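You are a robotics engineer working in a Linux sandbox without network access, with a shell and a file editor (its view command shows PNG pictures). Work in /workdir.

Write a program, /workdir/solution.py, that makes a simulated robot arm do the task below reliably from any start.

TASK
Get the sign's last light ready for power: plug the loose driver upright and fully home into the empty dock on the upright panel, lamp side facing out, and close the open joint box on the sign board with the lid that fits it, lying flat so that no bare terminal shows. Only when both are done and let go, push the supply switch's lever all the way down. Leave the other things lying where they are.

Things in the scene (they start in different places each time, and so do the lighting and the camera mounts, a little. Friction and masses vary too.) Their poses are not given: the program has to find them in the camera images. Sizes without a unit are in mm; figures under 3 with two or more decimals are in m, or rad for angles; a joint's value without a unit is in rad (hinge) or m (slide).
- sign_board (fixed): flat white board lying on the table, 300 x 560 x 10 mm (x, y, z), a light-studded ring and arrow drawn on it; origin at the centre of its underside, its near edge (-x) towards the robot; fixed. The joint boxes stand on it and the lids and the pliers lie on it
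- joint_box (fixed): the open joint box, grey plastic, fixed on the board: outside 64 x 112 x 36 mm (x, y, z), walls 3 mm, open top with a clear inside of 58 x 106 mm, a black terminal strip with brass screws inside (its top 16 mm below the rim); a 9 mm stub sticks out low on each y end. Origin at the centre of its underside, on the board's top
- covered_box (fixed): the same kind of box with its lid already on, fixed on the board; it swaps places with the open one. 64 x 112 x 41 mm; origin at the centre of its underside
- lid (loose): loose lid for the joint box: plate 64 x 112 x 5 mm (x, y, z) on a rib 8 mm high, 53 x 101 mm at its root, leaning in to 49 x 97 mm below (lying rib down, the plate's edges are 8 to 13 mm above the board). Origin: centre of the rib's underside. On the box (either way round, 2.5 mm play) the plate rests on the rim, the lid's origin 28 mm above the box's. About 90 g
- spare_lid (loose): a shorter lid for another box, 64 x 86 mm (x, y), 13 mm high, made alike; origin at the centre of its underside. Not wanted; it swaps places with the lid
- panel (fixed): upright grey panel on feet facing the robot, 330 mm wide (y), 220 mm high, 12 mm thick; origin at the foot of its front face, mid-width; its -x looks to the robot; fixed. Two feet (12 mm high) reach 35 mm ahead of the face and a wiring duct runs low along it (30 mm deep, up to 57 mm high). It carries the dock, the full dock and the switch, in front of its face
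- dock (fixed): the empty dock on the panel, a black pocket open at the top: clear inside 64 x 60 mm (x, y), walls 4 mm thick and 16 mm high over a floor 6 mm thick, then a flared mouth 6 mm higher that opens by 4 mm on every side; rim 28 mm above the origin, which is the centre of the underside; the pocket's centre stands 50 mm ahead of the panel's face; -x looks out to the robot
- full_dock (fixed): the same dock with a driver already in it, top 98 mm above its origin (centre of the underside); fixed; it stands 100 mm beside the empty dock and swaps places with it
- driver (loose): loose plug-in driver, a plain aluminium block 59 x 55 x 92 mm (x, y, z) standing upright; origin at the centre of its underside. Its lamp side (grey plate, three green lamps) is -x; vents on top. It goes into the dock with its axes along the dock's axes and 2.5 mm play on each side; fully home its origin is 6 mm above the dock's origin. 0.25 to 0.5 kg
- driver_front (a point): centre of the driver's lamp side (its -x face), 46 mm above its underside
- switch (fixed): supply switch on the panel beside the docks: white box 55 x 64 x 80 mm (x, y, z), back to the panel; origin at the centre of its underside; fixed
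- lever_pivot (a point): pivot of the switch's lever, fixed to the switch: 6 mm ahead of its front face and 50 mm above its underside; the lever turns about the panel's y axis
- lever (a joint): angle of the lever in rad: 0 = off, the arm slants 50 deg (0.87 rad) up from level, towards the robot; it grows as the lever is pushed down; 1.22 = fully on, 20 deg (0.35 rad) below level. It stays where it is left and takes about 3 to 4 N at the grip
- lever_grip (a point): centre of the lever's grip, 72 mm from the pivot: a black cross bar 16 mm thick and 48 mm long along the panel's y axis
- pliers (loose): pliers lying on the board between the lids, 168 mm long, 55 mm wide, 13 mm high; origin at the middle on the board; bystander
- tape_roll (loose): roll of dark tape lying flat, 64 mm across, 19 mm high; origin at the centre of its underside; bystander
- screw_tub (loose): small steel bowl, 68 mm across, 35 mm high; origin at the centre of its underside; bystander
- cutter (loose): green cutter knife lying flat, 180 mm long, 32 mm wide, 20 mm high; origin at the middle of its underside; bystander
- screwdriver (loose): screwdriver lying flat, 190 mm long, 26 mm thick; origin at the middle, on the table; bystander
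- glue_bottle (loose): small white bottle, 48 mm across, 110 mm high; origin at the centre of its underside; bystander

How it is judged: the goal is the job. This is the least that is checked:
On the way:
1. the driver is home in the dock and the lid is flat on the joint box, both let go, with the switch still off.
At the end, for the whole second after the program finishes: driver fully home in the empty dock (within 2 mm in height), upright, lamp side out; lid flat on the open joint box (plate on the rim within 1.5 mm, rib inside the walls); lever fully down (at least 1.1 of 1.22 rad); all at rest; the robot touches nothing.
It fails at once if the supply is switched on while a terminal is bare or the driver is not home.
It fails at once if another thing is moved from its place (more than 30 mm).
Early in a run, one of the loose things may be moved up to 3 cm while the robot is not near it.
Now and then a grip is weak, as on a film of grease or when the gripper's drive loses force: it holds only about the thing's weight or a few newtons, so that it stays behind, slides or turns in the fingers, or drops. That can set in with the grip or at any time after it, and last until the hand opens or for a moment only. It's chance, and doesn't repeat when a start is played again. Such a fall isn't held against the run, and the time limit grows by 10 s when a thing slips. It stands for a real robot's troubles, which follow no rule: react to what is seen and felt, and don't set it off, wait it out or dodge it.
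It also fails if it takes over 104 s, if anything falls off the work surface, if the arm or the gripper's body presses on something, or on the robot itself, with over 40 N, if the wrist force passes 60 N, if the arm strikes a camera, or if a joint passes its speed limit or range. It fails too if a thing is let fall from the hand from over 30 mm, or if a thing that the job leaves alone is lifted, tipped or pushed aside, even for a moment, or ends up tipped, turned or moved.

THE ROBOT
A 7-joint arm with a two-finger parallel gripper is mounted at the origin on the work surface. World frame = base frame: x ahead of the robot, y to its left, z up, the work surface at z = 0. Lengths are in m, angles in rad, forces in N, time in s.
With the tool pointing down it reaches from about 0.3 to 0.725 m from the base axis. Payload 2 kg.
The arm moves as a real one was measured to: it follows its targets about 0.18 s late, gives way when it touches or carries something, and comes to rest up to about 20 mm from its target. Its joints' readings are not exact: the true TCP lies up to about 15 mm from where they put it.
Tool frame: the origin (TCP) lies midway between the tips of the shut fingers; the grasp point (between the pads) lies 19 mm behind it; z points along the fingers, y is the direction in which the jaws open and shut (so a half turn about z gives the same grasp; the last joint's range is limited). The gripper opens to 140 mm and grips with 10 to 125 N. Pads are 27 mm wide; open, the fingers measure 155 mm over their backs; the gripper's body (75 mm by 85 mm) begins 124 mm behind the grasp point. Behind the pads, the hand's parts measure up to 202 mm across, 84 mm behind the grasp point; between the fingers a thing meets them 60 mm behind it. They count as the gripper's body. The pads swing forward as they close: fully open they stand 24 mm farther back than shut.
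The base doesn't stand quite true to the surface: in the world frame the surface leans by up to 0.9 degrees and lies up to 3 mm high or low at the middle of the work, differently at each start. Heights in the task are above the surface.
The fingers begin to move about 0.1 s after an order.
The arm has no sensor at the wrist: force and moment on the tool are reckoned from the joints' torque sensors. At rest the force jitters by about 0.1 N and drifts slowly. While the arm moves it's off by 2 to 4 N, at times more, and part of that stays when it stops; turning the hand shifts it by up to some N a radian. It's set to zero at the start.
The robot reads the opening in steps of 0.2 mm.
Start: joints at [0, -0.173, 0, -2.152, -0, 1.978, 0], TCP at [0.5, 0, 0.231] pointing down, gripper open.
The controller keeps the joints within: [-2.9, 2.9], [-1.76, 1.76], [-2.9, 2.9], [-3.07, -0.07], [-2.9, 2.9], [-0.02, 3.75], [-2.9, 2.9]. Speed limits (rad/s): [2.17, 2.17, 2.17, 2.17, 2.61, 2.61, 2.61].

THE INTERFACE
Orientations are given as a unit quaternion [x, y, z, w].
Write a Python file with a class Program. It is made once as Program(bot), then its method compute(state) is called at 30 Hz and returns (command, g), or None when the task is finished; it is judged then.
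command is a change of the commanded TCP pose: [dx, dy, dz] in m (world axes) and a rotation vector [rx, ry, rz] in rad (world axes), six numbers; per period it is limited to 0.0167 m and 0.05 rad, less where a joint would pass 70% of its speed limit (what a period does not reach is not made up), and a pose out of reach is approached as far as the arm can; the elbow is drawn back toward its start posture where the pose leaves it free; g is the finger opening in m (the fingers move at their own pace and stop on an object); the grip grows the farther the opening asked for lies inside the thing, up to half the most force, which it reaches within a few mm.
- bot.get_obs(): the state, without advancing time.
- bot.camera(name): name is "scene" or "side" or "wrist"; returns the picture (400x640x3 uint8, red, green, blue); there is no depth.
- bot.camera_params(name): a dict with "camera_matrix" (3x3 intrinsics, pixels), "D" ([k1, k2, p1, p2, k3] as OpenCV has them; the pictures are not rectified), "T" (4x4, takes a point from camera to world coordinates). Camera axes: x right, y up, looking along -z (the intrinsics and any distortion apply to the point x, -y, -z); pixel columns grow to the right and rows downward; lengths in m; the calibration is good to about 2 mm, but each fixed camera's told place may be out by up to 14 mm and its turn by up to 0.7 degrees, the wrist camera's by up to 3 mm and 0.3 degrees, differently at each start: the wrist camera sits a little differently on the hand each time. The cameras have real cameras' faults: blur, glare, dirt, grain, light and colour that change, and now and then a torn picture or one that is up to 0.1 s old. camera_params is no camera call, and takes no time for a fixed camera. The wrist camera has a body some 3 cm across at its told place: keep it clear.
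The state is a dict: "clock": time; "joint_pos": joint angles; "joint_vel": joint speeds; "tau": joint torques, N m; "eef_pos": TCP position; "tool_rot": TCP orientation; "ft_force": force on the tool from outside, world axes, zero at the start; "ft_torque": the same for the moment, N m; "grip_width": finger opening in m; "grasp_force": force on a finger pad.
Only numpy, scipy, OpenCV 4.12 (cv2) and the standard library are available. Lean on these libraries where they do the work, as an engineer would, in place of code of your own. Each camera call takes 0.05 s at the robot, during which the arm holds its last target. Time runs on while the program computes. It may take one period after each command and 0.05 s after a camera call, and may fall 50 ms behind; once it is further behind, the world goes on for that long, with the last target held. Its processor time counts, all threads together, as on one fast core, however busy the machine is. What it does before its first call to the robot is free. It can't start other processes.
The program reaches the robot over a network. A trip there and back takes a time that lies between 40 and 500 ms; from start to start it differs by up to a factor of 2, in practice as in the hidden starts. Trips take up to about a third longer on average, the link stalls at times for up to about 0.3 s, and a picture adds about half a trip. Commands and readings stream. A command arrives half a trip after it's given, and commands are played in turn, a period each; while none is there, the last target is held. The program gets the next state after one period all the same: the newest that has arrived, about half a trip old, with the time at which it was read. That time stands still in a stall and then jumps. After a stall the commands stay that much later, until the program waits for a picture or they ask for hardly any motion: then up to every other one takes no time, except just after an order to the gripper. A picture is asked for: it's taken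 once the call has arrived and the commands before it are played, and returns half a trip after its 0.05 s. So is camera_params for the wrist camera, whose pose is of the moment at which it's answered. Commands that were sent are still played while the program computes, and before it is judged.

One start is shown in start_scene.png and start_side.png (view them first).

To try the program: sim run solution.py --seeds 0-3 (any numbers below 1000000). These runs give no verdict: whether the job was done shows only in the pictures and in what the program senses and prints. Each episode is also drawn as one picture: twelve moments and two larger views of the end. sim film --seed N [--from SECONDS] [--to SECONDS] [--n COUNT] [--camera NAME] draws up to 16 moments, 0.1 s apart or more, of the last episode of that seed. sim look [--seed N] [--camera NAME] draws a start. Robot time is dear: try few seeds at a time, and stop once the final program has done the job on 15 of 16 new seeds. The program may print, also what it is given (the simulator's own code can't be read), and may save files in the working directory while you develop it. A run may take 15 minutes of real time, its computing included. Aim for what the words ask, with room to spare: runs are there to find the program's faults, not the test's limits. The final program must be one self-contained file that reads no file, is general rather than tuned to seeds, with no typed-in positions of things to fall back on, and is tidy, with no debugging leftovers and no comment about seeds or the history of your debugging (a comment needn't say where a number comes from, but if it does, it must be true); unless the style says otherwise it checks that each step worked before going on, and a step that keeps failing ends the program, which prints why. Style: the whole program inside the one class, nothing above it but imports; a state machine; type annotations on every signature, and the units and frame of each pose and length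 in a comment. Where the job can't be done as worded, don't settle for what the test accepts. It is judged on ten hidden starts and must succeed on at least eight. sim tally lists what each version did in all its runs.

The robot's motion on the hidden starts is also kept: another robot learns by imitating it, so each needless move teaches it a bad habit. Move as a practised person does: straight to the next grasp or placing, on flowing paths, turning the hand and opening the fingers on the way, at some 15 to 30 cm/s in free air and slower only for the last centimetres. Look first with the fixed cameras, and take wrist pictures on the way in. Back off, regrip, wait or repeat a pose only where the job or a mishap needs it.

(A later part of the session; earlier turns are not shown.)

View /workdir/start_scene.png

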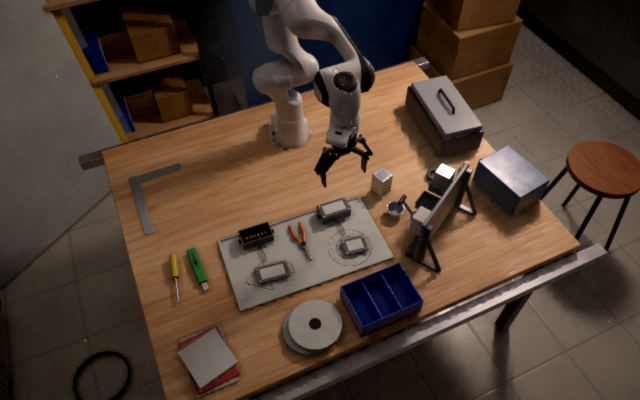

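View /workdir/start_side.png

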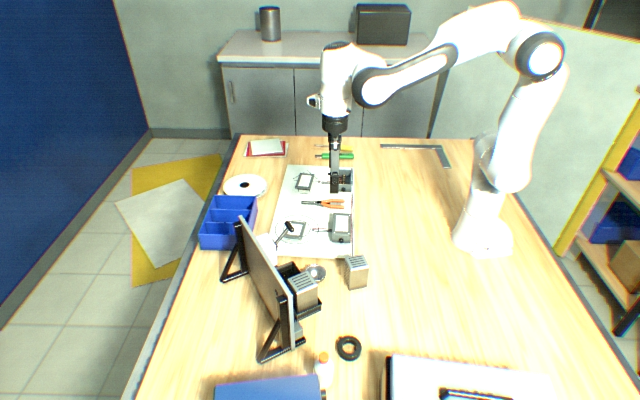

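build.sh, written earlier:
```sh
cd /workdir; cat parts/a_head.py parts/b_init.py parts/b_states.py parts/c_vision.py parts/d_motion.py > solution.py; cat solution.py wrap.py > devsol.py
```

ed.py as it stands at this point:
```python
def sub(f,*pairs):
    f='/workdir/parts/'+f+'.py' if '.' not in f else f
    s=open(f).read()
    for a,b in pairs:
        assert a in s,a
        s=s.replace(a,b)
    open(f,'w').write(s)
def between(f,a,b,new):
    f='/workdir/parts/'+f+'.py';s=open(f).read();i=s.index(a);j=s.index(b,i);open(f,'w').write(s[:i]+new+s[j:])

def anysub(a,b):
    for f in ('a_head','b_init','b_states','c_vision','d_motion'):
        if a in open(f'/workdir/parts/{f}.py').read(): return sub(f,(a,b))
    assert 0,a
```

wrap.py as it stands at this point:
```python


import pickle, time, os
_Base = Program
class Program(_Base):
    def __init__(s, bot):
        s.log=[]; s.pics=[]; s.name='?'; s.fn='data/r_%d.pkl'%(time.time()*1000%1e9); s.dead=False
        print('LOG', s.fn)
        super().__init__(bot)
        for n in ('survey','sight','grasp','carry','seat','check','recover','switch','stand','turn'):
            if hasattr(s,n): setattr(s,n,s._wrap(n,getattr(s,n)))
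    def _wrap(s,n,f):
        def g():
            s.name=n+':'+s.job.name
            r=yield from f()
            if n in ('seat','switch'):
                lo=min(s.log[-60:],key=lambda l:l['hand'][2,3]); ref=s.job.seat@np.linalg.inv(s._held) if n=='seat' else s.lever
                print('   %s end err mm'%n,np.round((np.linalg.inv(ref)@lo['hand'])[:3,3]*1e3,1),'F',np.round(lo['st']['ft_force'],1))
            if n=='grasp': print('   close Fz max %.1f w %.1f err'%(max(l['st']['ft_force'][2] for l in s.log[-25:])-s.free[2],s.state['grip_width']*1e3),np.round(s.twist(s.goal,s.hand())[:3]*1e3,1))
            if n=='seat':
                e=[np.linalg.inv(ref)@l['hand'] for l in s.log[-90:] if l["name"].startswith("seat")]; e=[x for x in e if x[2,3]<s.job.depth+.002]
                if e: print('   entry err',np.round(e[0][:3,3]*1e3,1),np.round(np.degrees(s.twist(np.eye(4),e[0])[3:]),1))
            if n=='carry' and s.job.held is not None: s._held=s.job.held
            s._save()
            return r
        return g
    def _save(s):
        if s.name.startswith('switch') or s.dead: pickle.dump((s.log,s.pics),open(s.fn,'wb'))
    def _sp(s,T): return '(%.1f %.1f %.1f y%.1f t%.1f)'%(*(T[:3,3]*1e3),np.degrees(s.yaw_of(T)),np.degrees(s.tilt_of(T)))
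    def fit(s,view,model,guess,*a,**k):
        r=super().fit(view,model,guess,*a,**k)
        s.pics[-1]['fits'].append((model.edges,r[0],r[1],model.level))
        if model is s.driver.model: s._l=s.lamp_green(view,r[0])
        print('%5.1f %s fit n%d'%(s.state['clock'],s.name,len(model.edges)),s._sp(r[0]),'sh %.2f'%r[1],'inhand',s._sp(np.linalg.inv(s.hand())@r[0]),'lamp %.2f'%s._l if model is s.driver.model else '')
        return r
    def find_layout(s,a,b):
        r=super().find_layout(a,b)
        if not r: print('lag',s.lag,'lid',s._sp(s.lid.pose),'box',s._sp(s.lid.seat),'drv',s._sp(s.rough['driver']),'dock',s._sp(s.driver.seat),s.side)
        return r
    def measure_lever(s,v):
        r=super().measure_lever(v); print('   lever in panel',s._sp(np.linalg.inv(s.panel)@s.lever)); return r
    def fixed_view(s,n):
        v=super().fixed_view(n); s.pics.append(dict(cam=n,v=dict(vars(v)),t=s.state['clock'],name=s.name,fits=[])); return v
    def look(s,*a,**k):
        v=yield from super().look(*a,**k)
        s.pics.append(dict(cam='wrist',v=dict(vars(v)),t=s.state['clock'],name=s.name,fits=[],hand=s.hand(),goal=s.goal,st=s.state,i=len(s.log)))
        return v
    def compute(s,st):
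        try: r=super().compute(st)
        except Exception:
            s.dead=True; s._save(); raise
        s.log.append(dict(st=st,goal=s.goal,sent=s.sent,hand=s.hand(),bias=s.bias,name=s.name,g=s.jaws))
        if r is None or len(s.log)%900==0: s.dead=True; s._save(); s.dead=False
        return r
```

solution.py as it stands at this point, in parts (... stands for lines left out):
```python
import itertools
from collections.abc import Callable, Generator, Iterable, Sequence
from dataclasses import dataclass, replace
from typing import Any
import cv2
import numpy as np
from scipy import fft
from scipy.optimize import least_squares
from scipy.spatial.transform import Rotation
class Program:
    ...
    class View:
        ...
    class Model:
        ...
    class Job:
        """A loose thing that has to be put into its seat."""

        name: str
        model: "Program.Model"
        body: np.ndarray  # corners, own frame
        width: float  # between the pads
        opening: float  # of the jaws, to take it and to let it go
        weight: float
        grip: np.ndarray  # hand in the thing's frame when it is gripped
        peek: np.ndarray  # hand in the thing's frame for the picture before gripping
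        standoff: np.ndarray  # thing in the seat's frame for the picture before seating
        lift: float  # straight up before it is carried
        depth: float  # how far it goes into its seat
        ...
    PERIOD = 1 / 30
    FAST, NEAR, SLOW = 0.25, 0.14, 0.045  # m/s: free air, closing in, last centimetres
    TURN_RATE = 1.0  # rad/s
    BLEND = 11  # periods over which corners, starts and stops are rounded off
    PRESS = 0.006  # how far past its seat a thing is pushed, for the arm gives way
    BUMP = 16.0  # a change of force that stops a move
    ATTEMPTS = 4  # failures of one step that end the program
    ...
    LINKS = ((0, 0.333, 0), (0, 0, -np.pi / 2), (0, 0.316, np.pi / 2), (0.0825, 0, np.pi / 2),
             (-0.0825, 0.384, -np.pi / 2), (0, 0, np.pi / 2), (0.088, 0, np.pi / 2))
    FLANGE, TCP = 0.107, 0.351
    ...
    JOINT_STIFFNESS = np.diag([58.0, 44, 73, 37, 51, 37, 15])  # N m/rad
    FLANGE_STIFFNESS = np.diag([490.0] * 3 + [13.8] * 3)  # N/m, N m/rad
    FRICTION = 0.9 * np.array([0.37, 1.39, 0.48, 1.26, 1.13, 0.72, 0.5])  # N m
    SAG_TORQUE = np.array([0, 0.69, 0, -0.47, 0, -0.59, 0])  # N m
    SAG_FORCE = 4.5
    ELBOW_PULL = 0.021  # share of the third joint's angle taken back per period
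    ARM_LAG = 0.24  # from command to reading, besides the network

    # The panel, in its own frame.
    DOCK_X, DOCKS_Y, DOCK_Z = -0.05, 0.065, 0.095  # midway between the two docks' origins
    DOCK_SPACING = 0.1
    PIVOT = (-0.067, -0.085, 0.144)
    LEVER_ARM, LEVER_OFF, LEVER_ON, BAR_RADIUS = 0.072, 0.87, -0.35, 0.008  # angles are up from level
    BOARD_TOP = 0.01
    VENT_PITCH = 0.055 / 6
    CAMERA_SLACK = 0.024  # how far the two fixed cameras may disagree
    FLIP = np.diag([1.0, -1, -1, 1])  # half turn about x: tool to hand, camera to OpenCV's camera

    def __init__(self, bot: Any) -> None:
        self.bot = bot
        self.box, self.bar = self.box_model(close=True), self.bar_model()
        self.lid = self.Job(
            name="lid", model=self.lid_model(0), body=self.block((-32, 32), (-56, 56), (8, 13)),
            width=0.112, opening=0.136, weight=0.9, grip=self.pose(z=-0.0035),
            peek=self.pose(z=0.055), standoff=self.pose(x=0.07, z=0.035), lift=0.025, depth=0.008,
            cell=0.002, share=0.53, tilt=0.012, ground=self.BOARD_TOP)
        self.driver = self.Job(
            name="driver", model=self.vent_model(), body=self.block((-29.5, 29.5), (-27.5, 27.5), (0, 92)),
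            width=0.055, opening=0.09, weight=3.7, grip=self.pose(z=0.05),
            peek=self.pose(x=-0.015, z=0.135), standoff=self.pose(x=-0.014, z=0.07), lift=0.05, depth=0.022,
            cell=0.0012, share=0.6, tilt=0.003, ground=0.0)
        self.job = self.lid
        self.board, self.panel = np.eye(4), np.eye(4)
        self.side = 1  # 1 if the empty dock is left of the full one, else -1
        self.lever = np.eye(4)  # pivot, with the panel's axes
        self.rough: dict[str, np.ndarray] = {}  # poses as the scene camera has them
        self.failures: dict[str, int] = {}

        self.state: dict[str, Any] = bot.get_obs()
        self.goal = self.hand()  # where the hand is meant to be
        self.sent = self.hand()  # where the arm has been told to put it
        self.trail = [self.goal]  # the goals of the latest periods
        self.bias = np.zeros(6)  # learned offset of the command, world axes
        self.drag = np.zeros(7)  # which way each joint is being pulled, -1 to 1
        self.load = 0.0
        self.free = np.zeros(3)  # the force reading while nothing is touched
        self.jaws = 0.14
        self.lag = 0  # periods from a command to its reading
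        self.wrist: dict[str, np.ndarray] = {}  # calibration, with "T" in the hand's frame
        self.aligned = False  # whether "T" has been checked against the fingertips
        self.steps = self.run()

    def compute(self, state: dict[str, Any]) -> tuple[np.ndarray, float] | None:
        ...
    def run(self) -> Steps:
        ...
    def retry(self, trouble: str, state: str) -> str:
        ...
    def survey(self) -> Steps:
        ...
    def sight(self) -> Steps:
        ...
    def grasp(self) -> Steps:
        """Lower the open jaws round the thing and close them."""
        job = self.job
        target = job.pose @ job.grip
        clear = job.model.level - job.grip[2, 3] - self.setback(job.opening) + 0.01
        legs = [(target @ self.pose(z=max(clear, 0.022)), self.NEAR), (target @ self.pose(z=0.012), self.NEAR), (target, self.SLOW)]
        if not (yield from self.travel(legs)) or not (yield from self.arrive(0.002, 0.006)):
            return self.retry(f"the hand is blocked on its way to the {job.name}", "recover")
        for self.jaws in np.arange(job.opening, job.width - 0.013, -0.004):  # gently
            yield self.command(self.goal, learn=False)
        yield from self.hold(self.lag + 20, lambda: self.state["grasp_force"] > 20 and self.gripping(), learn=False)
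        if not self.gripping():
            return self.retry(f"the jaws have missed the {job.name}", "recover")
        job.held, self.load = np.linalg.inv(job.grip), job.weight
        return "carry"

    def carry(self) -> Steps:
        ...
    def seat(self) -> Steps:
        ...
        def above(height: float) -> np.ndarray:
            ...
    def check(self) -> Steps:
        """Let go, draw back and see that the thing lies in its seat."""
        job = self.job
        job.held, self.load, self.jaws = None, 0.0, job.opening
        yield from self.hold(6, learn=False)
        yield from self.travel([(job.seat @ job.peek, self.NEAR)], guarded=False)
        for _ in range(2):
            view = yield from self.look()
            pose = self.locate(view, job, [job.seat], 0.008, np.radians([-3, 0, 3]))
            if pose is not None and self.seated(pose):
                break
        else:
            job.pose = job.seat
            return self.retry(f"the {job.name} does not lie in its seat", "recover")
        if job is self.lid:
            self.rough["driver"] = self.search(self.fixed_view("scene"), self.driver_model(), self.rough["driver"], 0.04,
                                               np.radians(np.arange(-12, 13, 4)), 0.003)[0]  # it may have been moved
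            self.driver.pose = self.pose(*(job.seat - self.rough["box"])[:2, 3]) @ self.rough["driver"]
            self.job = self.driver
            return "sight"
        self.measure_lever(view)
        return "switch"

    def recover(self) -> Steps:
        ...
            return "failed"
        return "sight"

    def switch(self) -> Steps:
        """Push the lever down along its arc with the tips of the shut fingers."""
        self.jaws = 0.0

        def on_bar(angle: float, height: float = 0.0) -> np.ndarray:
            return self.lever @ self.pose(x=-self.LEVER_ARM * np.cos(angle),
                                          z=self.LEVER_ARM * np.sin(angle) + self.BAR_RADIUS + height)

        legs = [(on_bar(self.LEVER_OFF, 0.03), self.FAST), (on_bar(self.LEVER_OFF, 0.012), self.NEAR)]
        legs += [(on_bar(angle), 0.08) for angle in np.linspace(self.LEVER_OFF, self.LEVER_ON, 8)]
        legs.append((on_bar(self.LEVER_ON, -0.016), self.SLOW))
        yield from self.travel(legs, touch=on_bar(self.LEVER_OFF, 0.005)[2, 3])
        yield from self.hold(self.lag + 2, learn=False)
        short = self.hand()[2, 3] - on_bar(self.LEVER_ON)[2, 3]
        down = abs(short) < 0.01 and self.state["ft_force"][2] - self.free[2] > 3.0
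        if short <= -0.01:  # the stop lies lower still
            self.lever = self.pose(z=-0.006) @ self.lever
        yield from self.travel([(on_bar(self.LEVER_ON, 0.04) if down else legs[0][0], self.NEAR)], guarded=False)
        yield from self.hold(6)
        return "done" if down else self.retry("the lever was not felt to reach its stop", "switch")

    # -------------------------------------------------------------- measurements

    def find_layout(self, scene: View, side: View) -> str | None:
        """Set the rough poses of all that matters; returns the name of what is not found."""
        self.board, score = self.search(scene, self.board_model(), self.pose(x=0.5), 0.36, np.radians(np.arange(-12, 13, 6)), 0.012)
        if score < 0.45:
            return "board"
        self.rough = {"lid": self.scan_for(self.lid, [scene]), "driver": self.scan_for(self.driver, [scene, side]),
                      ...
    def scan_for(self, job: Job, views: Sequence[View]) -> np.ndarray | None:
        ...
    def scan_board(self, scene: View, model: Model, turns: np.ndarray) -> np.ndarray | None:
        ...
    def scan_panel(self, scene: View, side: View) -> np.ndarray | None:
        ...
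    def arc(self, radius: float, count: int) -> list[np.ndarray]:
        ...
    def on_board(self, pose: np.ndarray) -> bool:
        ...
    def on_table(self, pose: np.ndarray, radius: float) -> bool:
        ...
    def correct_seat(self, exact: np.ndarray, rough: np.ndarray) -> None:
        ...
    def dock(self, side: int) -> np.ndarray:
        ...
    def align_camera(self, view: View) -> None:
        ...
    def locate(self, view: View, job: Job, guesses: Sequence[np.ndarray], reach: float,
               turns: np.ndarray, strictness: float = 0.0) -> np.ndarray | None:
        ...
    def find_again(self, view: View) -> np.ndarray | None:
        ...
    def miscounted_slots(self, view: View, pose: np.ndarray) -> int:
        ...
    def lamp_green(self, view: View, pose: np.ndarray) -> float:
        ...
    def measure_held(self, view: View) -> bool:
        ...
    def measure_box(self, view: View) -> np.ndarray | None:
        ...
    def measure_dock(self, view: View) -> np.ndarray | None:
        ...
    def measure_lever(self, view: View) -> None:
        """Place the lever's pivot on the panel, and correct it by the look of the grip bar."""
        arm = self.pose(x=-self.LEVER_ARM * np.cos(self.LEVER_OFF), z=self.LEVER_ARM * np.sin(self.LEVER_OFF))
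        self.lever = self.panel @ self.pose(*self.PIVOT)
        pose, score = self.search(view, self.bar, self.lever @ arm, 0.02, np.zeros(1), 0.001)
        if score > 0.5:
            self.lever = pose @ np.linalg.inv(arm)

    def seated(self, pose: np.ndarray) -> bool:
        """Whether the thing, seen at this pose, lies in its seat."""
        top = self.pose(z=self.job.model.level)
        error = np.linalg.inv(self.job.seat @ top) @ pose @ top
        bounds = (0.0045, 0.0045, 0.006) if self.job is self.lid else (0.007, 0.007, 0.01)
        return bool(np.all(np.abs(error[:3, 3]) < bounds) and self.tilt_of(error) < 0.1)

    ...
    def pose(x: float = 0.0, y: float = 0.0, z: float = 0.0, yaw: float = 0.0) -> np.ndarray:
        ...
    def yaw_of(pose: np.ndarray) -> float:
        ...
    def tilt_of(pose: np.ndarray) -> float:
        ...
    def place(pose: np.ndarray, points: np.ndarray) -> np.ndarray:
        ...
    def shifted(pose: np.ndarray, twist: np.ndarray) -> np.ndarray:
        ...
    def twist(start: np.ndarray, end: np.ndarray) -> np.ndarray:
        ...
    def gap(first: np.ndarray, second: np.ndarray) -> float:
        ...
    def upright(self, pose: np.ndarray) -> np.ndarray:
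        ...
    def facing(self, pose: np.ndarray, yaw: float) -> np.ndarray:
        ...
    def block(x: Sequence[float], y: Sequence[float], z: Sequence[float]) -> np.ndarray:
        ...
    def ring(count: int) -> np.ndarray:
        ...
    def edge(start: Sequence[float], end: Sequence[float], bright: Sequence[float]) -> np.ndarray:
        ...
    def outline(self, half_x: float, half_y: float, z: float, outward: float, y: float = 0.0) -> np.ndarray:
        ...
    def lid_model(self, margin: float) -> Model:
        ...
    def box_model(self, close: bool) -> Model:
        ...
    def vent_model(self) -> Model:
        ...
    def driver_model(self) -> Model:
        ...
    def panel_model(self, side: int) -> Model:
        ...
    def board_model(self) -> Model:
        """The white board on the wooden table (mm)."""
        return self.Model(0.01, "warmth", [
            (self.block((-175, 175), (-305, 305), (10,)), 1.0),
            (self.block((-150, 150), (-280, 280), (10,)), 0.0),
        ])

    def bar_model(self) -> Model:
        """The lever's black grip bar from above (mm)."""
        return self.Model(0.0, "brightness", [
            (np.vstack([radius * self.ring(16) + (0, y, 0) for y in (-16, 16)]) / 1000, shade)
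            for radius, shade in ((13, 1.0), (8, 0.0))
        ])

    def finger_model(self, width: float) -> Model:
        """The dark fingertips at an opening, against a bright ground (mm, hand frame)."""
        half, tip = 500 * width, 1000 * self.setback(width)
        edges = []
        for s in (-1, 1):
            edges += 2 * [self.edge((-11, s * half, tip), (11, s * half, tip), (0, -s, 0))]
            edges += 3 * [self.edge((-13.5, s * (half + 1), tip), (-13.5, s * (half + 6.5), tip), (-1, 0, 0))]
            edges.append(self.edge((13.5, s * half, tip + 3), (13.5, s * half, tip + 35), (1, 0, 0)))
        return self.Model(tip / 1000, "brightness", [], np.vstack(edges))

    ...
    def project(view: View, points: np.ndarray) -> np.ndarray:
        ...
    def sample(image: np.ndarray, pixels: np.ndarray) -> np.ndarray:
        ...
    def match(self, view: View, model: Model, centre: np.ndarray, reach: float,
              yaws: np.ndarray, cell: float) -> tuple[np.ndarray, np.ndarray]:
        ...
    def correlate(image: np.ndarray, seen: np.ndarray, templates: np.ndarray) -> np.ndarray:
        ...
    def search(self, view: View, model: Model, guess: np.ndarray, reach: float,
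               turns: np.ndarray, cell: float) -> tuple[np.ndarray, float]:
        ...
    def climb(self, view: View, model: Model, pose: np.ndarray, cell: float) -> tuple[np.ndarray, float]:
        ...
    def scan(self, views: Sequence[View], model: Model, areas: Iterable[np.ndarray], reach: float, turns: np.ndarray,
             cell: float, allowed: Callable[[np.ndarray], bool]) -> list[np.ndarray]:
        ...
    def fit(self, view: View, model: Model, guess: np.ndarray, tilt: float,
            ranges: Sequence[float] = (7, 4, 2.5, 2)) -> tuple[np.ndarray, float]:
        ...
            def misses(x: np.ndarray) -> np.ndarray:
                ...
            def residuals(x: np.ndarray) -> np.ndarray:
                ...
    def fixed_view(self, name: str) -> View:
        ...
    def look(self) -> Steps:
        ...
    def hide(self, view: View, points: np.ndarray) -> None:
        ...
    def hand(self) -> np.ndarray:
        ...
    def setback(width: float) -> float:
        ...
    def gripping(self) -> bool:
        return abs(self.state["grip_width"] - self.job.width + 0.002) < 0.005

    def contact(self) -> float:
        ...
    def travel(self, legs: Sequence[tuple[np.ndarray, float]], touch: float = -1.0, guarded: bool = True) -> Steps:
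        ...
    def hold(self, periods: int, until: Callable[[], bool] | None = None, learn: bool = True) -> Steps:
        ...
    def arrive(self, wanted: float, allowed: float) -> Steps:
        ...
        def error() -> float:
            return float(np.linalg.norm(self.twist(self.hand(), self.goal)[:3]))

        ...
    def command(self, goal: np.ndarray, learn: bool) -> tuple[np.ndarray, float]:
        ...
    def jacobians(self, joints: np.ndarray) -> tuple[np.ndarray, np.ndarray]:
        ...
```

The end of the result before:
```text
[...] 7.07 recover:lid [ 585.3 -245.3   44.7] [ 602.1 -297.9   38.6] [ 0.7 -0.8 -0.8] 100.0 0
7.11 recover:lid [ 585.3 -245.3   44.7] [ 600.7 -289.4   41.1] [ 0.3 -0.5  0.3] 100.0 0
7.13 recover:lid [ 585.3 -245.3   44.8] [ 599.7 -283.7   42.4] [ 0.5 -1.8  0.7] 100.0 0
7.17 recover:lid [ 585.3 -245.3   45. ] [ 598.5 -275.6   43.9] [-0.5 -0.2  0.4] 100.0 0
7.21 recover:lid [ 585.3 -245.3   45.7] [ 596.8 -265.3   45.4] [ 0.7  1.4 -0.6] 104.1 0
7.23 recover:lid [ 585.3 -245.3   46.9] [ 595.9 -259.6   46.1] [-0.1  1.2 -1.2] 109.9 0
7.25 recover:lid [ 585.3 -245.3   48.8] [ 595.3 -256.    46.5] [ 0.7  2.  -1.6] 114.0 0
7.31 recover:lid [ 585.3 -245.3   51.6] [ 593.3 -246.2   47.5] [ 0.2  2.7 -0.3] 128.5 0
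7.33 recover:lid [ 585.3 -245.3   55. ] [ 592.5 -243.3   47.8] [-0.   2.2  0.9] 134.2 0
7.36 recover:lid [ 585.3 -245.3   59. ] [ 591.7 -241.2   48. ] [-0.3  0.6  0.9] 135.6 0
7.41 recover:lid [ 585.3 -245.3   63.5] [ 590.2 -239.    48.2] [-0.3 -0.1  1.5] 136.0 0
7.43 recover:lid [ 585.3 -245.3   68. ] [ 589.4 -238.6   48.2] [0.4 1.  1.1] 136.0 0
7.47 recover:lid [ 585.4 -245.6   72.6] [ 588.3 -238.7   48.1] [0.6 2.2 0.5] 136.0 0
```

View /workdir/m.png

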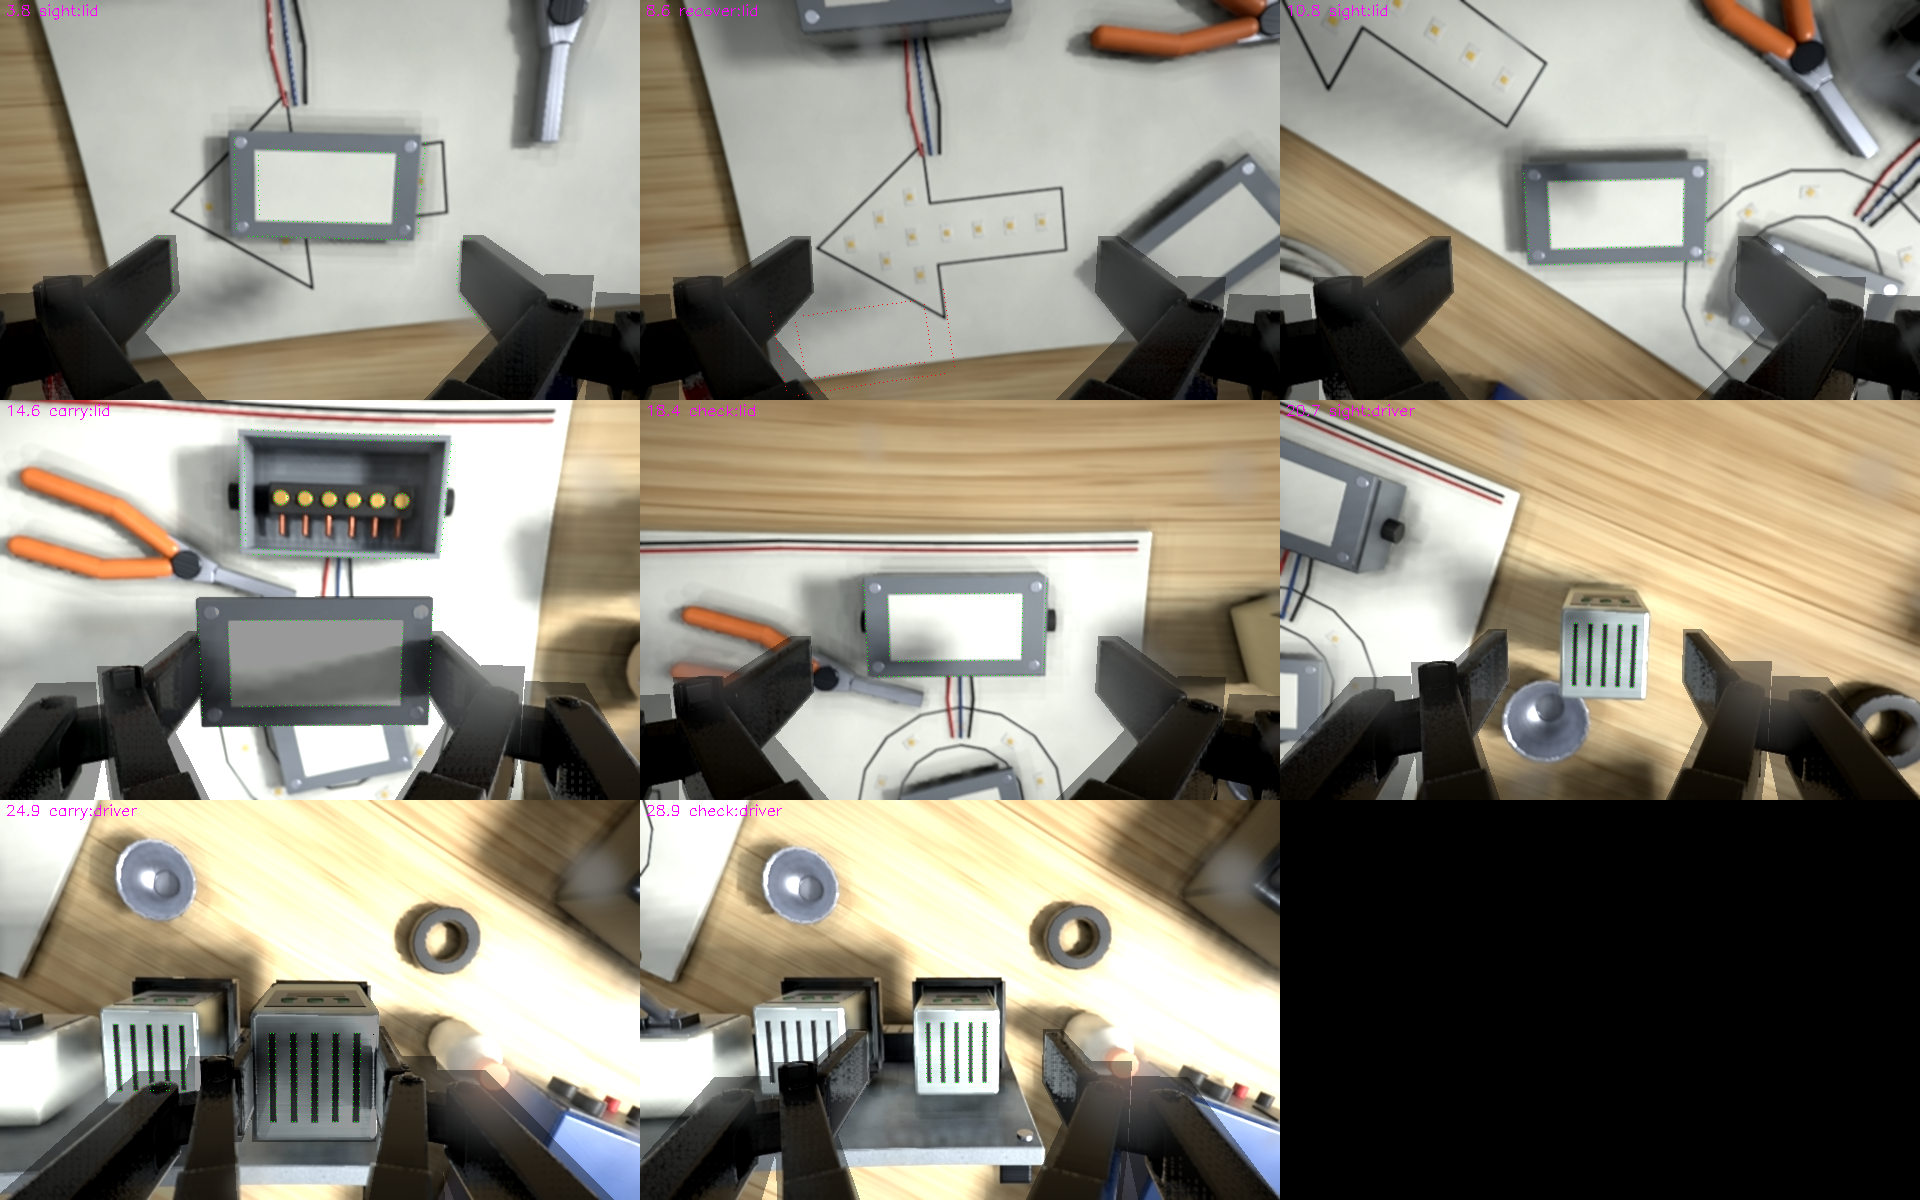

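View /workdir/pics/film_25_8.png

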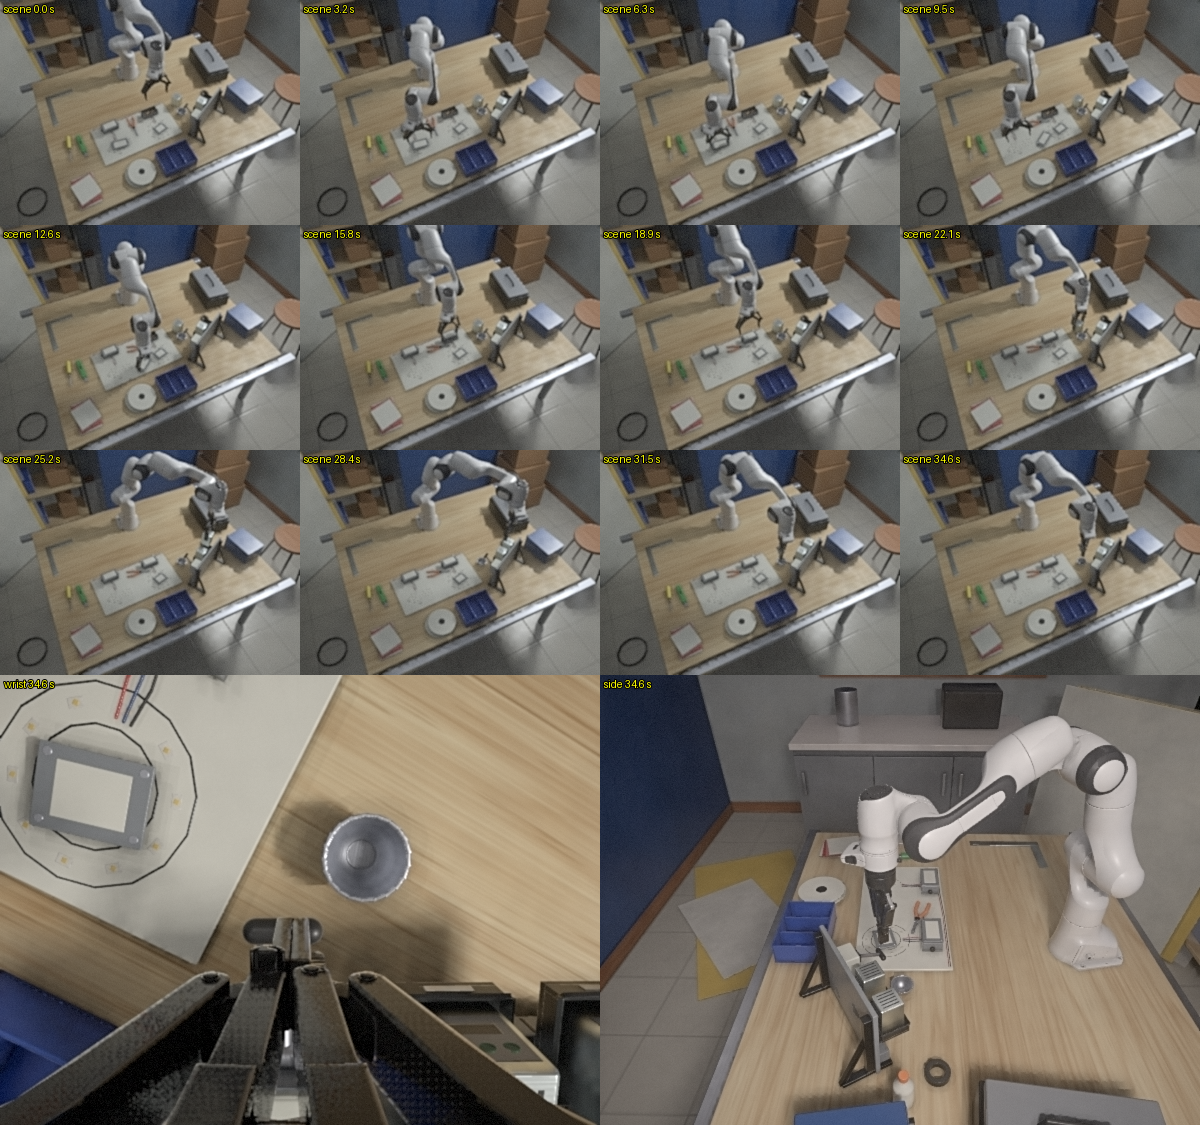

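```bash
cd /workdir && cat > e2.py <<'E'
from ed import *
anysub('''        opening: float  # of the jaws''','''        squeeze: float  # how far inside it the jaws are sent; squeezed hard, a slipping lid would shoot out
        opening: float  # of the jaws''')
anysub("width=0.112, opening","width=0.112, squeeze=0.0025, opening")
anysub("width=0.055, opening","width=0.055, squeeze=0.012, opening")
anysub("np.arange(job.opening, job.width - 0.013, -0.004):  # gently","np.linspace(job.opening, job.width - job.squeeze, round((job.opening - job.width) / 0.004) + 2):  # gently")
anysub('''self.state["grasp_force"] > 20 and''','''self.state["grasp_force"] > 10 and''')
anysub('''        return abs(self.state["grip_width"] - self.job.width + 0.002) < 0.005
''','''        """Whether the closed jaws are held apart by the thing."""
        excess, squeeze = self.state["grip_width"] - self.job.width, self.job.squeeze
        return -0.007 < excess < 0.003 and (excess > 0.0005 - squeeze or self.state["grasp_force"] > 2)
''')
anysub('''            return float(np.linalg.norm(self.twist(self.hand(), self.goal)[:3]))
''','''            return float(np.linalg.norm(self.twist(self.hand(), self.goal)[:3] * (0.4, 0.4, 1)))  # height matters most
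''')
anysub("self.arrive(0.002, 0.006)","self.arrive(0.0018, 0.005)")
between('b_states','''        def on_bar(angle''','''    # -------------------------------------------------------------- measurements''','''        def on_bar(angle: float, height: float = 0.0) -> np.ndarray:
            return self.panel @ self.pose(*self.PIVOT) @ self.pose(
                x=-self.LEVER_ARM * np.cos(angle), z=self.LEVER_ARM * np.sin(angle) + self.BAR_RADIUS + height)

        legs = [(on_bar(self.LEVER_OFF, 0.035), self.FAST), (on_bar(self.LEVER_OFF, 0.015), self.NEAR)]
        legs += [(on_bar(angle), 0.08) for angle in np.linspace(self.LEVER_OFF, self.LEVER_ON, 8)]
        for beyond in (0.017, 0.025, 0.033):  # press on until the stop pushes back harder than the lever's friction
            legs.append((on_bar(self.LEVER_ON, -beyond), self.SLOW))
            yield from self.travel(legs, touch=on_bar(self.LEVER_OFF, 0.01)[2, 3])
            yield from self.hold(self.lag + 2, learn=False)
            legs, stopped = [], self.state["ft_force"][2] - self.free[2] > 6.0
            if stopped:
                break
        down = stopped and self.hand()[2, 3] < on_bar(self.LEVER_ON, 0.012)[2, 3]
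        clear = on_bar(self.LEVER_ON, 0.045) if down else self.pose(z=0.15) @ on_bar(self.LEVER_ON)
        yield from self.travel([(clear, self.NEAR)], guarded=False)
        yield from self.hold(6)
        return "done" if down else self.retry("the lever was not felt to reach its stop", "switch")

''')
anysub("PIVOT = (-0.067, -0.085, 0.144)","PIVOT = (-0.066, -0.085, 0.138)")
anysub("        self.measure_lever(view)\n","")
anysub("        self.lever = np.eye(4)  # pivot, with the panel's axes\n","")
anysub("self.box, self.bar = self.box_model(close=True), self.bar_model()","self.box = self.box_model(close=True)")
for f in ('a_head','b_init','b_states','c_vision','d_motion'):
    s=open(f'parts/{f}.py').read()
    if 'def measure_lever' in s: between(f,'    def measure_lever','    def seated','')
    if 'def bar_model' in s: between(f,'    def bar_model','    def finger_model','')
anysub('''        bounds = (0.0045, 0.0045, 0.006) if self.job is self.lid else (0.007, 0.007, 0.01)
        return bool(np.all(np.abs(error[:3, 3]) < bounds) and self.tilt_of(error) < 0.1)''','''        play = 0.0045 if self.job is self.lid else 0.007
        return bool(np.all(np.abs(error[:2, 3]) < play) and -0.01 < error[2, 3] < play and self.tilt_of(error) < 0.06)''')
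E
python3 e2.py; python3 - <<'E'
from ed import *
sub('/workdir/wrap.py',("else s.lever\n","else s.panel@s.pose(*s.PIVOT)\n"),("""    def measure_lever(s,v):
        r=super().measure_lever(v); print('   lever in panel',s._sp(np.linalg.inv(s.panel)@s.lever)); return r
""","""    def seated(s,p):
        r=super().seated(p); t=s.pose(z=s.job.model.level); print('   seated',r,s._sp(np.linalg.inv(s.job.seat@t)@p@t)); return r
"""),("s.fn='data/r_%d.pkl'%(time.time()*1000%1e9)","s.fn='data/r_%d.pkl'%(time.time()*1e5%1e9)"),("w %.1f err'%(","w %.1f f %.0f err'%("),("s.state['grip_width']*1e3),np","s.state['grip_width']*1e3,s.state['grasp_force']),np"),("np.round(lo['st']['ft_force'],1))","np.round(s.state['ft_force']-s.free if n=='seat' else s.log[-32]['st']['ft_force']-s.free,1),'grip',round(s.state['grasp_force']))"))
E
sh build.sh; sim tally | tail -4; sim run devsol.py --seeds 9-12
```

```text
version 8, devsol.py: 4 runs, on seeds 0-3; peak wrist force 0 N, highest fall 0 mm, largest shift of a thing to be left alone 0 mm
version 9, devsol.py: 4 runs, on seeds 0-3; peak wrist force 13 N, highest fall 2 mm, largest shift of a thing to be left alone 0 mm
version 10, devsol.py: 4 runs, on seeds 5-8; peak wrist force 16 N, highest fall 1 mm, largest shift of a thing to be left alone 150 mm
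The program as it stands hasn't run.
seed 9: ran (28.5 s, 0.55 s of it while the program computed)
  peaks (forces smoothed over 0.04 s; joint_speed as a share of its limit): {'wrist_N': 14.8, 'joint_speed': 0.51}
  printed:
    LOG data/r_118886295.pkl
    lag 11 lid (619.0 -307.0 10.0 y-2.0 t0.0) box (449.0 -26.0 38.0 y2.0 t0.0) drv (428.6 206.6 0.0 y36.0 t0.0) dock (571.5 383.7 101.0 y30.6 t0.0) 1
      3.2 sight:lid fit n62 (623.8 -309.3 65.2 y-2.2 t1.2) sh 0.91 inhand (-0.8 -0.2 0.7 y-0.1 t0.2) 
      3.2 sight:lid fit n224 (628.9 -324.2 14.5 y-5.1 t1.3) sh 0.78 inhand (4.2 -14.2 -50.2 y-2.9 t2.1) 
       close Fz max 9.1 w 110.4 f 25 err [ 1.2 -0.   2. ]
      8.2 carry:lid fit n224 (522.8 -31.4 74.3 y1.7 t1.7) sh 0.83 inhand (-0.6 -0.0 1.2 y-0.1 t0.4) 
      8.2 carry:lid fit n276 (472.7 -41.8 18.9 y9.8 t1.6) sh 0.27 inhand (-49.6 -8.9 -55.3 y8.0 t0.4) 
    8.2 s: the lid's seat cannot be made out (1 of 4)
      9.3 carry:lid fit n224 (525.5 -33.9 100.3 y1.5 t1.3) sh 0.83 inhand (-0.7 -0.0 1.6 y-0.1 t0.4) 
      9.3 carry:lid fit n276 (462.5 -40.1 16.5 y1.0 t0.3) sh 0.72 inhand (-62.3 -4.1 -83.4 y-0.6 t0.8) 
       seat end err mm [-0.5 -0.  -4.2] F [-0.6  1.2  6.4] grip 28
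       entry err [-2.  -0.6  9.6] [-0.   0.  -0.2]
     12.7 check:lid fit n224 (461.3 -41.8 42.5 y0.7 t0.4) sh 0.72 inhand (-3.0 -2.0 -60.6 y-0.4 t0.3) 
     12.7 check:lid fit n224 (461.3 -41.8 42.5 y0.7 t0.4) sh 0.72 inhand (-3.0 -2.0 -60.6 y-0.4 t0.3) 
       seated True (-1.4 -1.7 -2.0 y-0.3 t0.3)
     14.9 sight:driver fit n160 (459.1 202.2 2.2 y30.0 t0.2) sh 1.00 inhand (16.9 2.2 -130.7 y-4.9 t0.2) lamp 0.08
       close Fz max 6.2 w 53.6 f 64 err [-0.2  0.3 -0.8]
     18.8 carry:driver fit n160 (573.1 366.5 170.7 y30.9 t0.2) sh 1.00 inhand (0.6 -0.2 -47.4 y0.2 t0.3) lamp 0.08
     18.8 carry:driver fit n160 (638.6 284.3 100.8 y31.0 t0.1) sh 1.00 inhand (15.0 -104.7 -116.8 y0.3 t0.3) lamp 0.12
       seat end err mm [ 0.8  0.4 -1. ] F [-0.2 -1.8  5.6] grip 64
       entry err [-0.5 -0.5 23.9] [-0.1  0.2 -0.5]
     22.7 check:driver fit n160 (589.0 369.6 98.1 y30.1 t0.2) sh 1.00 inhand (16.5 -0.6 -142.7 y-0.5 t0.1) lamp 0.10
       seated True (1.1 -1.3 -2.7 y-0.9 t0.2)
       switch end err mm [-75.7  -1.6 -19.3] F [-6.9 -4.  12.9] grip 0
    Done: the box is closed, the driver is home and the supply is on.
seed 10: ran (29.66 s, 0.53 s of it while the program computed)
  peaks (forces smoothed over 0.04 s; joint_speed as a share of its limit): {'wrist_N': 17.97, 'joint_speed': 0.52}
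  printed:
    LOG data/r_118886113.pkl
    lag 12 lid (624.0 -314.0 10.0 y-13.0 t0.0) box (461.0 -317.0 38.0 y-2.0 t0.0) drv (417.6 221.8 0.0 y18.0 t0.0) dock (584.2 387.9 101.0 y27.1 t0.0) 1
      3.6 sight:lid fit n62 (630.8 -321.0 63.6 y-13.1 t1.3) sh 0.74 inhand (1.0 -3.7 -0.8 y0.1 t0.0) 
      3.6 sight:lid fit n224 (619.6 -338.4 14.6 y-14.6 t0.2) sh 0.78 inhand (-6.9 -22.6 -49.8 y-1.4 t1.2) 
       close Fz max 0.3 w 110.9 f 18 err [0.  0.6 2.3]
      8.2 carry:lid fit n224 (528.9 -330.0 74.6 y-2.7 t0.8) sh 0.87 inhand (0.5 0.2 -0.7 y-0.3 t0.7) 
      8.2 carry:lid fit n276 (456.2 -339.0 17.4 y-2.6 t0.3) sh 0.70 inhand (-71.6 -12.0 -58.1 y-0.2 t0.5) 
       seat end err mm [-0.6  0.2 -3.7] F [-2.   1.4  4.1] grip 27
       entry err [-0.8 -0.6  9.4] [ 0.1  0.1 -0.3]
     11.7 check:lid fit n224 (454.8 -340.4 41.8 y-2.8 t0.7) sh 0.82 inhand (-3.2 -1.5 -63.2 y-0.7 t1.1) 
       seated True (-1.1 -1.6 -3.6 y-0.3 t0.6)
     15.3 sight:driver fit n160 (424.8 181.5 8.1 y17.3 t0.3) sh 1.00 inhand (23.5 0.9 -124.5 y-1.0 t0.3) lamp 0.13
       close Fz max 6.8 w 53.6 f 63 err [ 0.1  0.9 -1. ]
     19.8 carry:driver fit n160 (573.3 364.1 176.5 y26.9 t0.6) sh 1.00 inhand (0.1 0.0 -48.5 y0.0 t0.5) lamp 0.20
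     19.8 carry:driver fit n160 (626.3 277.6 106.1 y26.3 t0.3) sh 1.00 inhand (8.2 -101.3 -118.5 y-0.6 t0.3) lamp 0.18
       seat end err mm [1.  0.7 0.7] F [-0.8 -0.4  7.6] grip 64
       entry err [-0.3 -0.3 22.5] [-0.   0.3  0.1]
     23.7 check:driver fit n160 (584.0 366.6 106.2 y25.8 t0.3) sh 1.00 inhand (16.4 -0.8 -140.2 y0.0 t0.1) lamp 0.16
       seated True (0.9 -1.4 0.1 y-0.4 t0.3)
       switch end err mm [-76.5  -2.  -13.6] F [-5.7 -1.9 14.1] grip 0
    Done: the box is closed, the driver is home and the supply is on.
seed 11: ran (28.33 s, 0.68 s of it while the program computed)
  peaks (forces smoothed over 0.04 s; joint_speed as a share of its limit): {'wrist_N': 15.73, 'joint_speed': 0.5}
  printed:
    LOG data/r_118936917.pkl
    lag 12 lid (571.0 -374.0 10.0 y2.0 t0.0) box (432.0 -42.0 38.0 y-2.0 t0.0) drv (400.6 221.8 0.0 y22.0 t0.0) dock (610.5 261.1 101.0 y31.2 t0.0) -1
      3.7 sight:lid fit n62 (578.1 -375.9 63.9 y1.9 t1.2) sh 0.29 inhand (1.6 -0.2 -0.8 y0.1 t0.3) 
      3.7 sight:lid fit n224 (589.9 -365.3 11.1 y2.8 t0.7) sh 0.79 inhand (13.2 10.6 -53.5 y1.0 t1.4) 
       close Fz max 1.3 w 110.9 f 19 err [0.4 0.  1.6]
      8.5 carry:lid fit n224 (510.7 -39.5 72.8 y-2.0 t0.7) sh 0.87 inhand (-0.4 -0.3 2.5 y0.0 t0.3) 
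      8.5 carry:lid fit n276 (452.8 -28.6 10.3 y-3.5 t0.7) sh 0.61 inhand (-57.9 8.7 -60.7 y-1.5 t1.3) 
       seat end err mm [-0.8 -0.9 -1.2] F [ 0.1 -0.4  9.2] grip 32
       entry err [-1.2 -1.9  9.1] [ 0.  -0.1 -0. ]
     12.1 check:lid fit n224 (450.8 -29.3 38.5 y-3.2 t1.3) sh 0.80 inhand (-4.4 0.5 -58.9 y0.1 t0.3) 
       seated True (-1.7 -1.0 0.2 y0.2 t0.7)
     14.7 sight:driver fit n62 (398.8 250.8 133.0 y32.7 t0.2) sh 0.00 inhand (0.0 0.0 0.0 y0.0 t0.0) 
     14.7 sight:driver fit n160 (410.4 267.4 -2.3 y27.6 t0.3) sh 1.00 inhand (18.4 7.5 -135.4 y-5.1 t0.3) lamp 0.11
       close Fz max -0.2 w 54.5 f 28 err [-0.5 -0.3 -1. ]
     18.9 carry:driver fit n160 (619.7 274.1 167.8 y30.9 t0.6) sh 1.00 inhand (0.5 -0.6 -48.2 y-0.2 t0.5) lamp 0.25
     18.9 carry:driver fit n160 (579.7 365.1 91.9 y30.9 t0.1) sh 1.00 inhand (13.2 98.2 -123.8 y-0.2 t0.2) lamp 0.19
       seat end err mm [0.5 0.2 6.6] F [-2.3 -2.4  7.5] grip 64
       entry err [-0.1  1.  23.4] [-0.1  0.2  0. ]
     22.8 check:driver fit n160 (632.0 279.1 97.6 y30.7 t0.3) sh 1.00 inhand (16.3 -3.1 -133.4 y-0.3 t0.2) lamp 0.19
       seated True (0.2 -0.5 5.7 y-0.2 t0.3)
       switch end err mm [-73.3  -3.4 -16.3] F [-5.4 -4.6 14.7] grip 0
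    Done: the box is closed, the driver is home and the supply is on.
seed 12: ran (27.63 s, 0.44 s of it while the program computed)
  peaks (forces smoothed over 0.04 s; joint_speed as a share of its limit): {'wrist_N': 13.84, 'joint_speed': 0.53}
  printed:
    LOG data/r_118979433.pkl
    lag 11 lid (600.0 -338.0 10.0 y-2.0 t0.0) box (461.0 -322.0 38.0 y-2.0 t0.0) drv (425.6 259.6 0.0 y36.0 t0.0) dock (603.4 362.9 101.0 y27.6 t0.0) 1
      3.4 sight:lid fit n62 (604.3 -342.4 66.1 y-2.1 t1.2) sh 0.56 inhand (-1.4 -1.9 1.7 y0.0 t0.2) 
      3.4 sight:lid fit n224 (593.1 -339.3 18.7 y-3.3 t0.8) sh 0.77 inhand (-13.3 1.3 -45.5 y-1.2 t1.7) 
       close Fz max 1.2 w 110.4 f 27 err [-1.6  1.8  0.5]
      6.8 carry:lid fit n224 (528.6 -322.3 83.5 y-2.2 t0.5) sh 0.91 inhand (2.0 0.0 3.2 y0.2 t0.7) 
      6.8 carry:lid fit n276 (449.2 -321.6 18.9 y-2.5 t1.1) sh 0.82 inhand (-76.3 -2.6 -62.7 y-0.2 t2.0) 
       seat end err mm [-0.1  2.1 -0.4] F [-4.   5.4  6.3] grip 33
       entry err [-0.4  1.4  9.7] [ 0.1  0.1 -0.1]
     10.5 check:lid fit n224 (448.1 -321.6 43.5 y-2.9 t0.7) sh 0.73 inhand (-3.6 -1.6 -63.3 y-0.6 t1.5) 
       seated True (-0.5 -0.2 -3.4 y-0.4 t1.0)
     14.0 sight:driver fit n160 (396.2 284.5 0.7 y28.8 t0.3) sh 1.00 inhand (20.3 14.4 -132.4 y-7.5 t0.4) lamp 0.25
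       close Fz max 10.0 w 53.6 f 64 err [ 0.   0.8 -0.8]
     18.0 carry:driver fit n160 (573.4 374.1 168.4 y27.1 t0.4) sh 0.90 inhand (0.3 0.2 -47.8 y0.1 t0.3) lamp 0.33
     18.0 carry:driver fit n160 (634.2 287.4 105.6 y26.6 t0.3) sh 1.00 inhand (15.3 -104.9 -110.2 y-0.3 t0.6) lamp 0.30
       seat end err mm [-0.1  0.1 -3.3] F [1.8 0.5 3. ] grip 66
       entry err [-1.7 -1.2 23.2] [-0.1  0.3 -0.1]
     21.8 check:driver fit n160 (590.5 376.9 101.1 y25.2 t0.3) sh 1.00 inhand (15.9 -0.1 -144.7 y-1.3 t0.1) lamp 0.34
       seated True (0.6 -0.3 -4.5 y-1.5 t0.3)
       switch end err mm [-74.2  -2.6 -20.6] F [-3.5 -0.9 12.7] grip 0
    Done: the box is closed, the driver is home and the supply is on.
seed 9 drawn, picture: /workdir/pics/film_29_9.png
seed 10 drawn, picture: /workdir/pics/film_29_10.png
seed 11 drawn, picture: /workdir/pics/film_29_11.png
seed 12 drawn, picture: /workdir/pics/film_29_12.png
4 run
```

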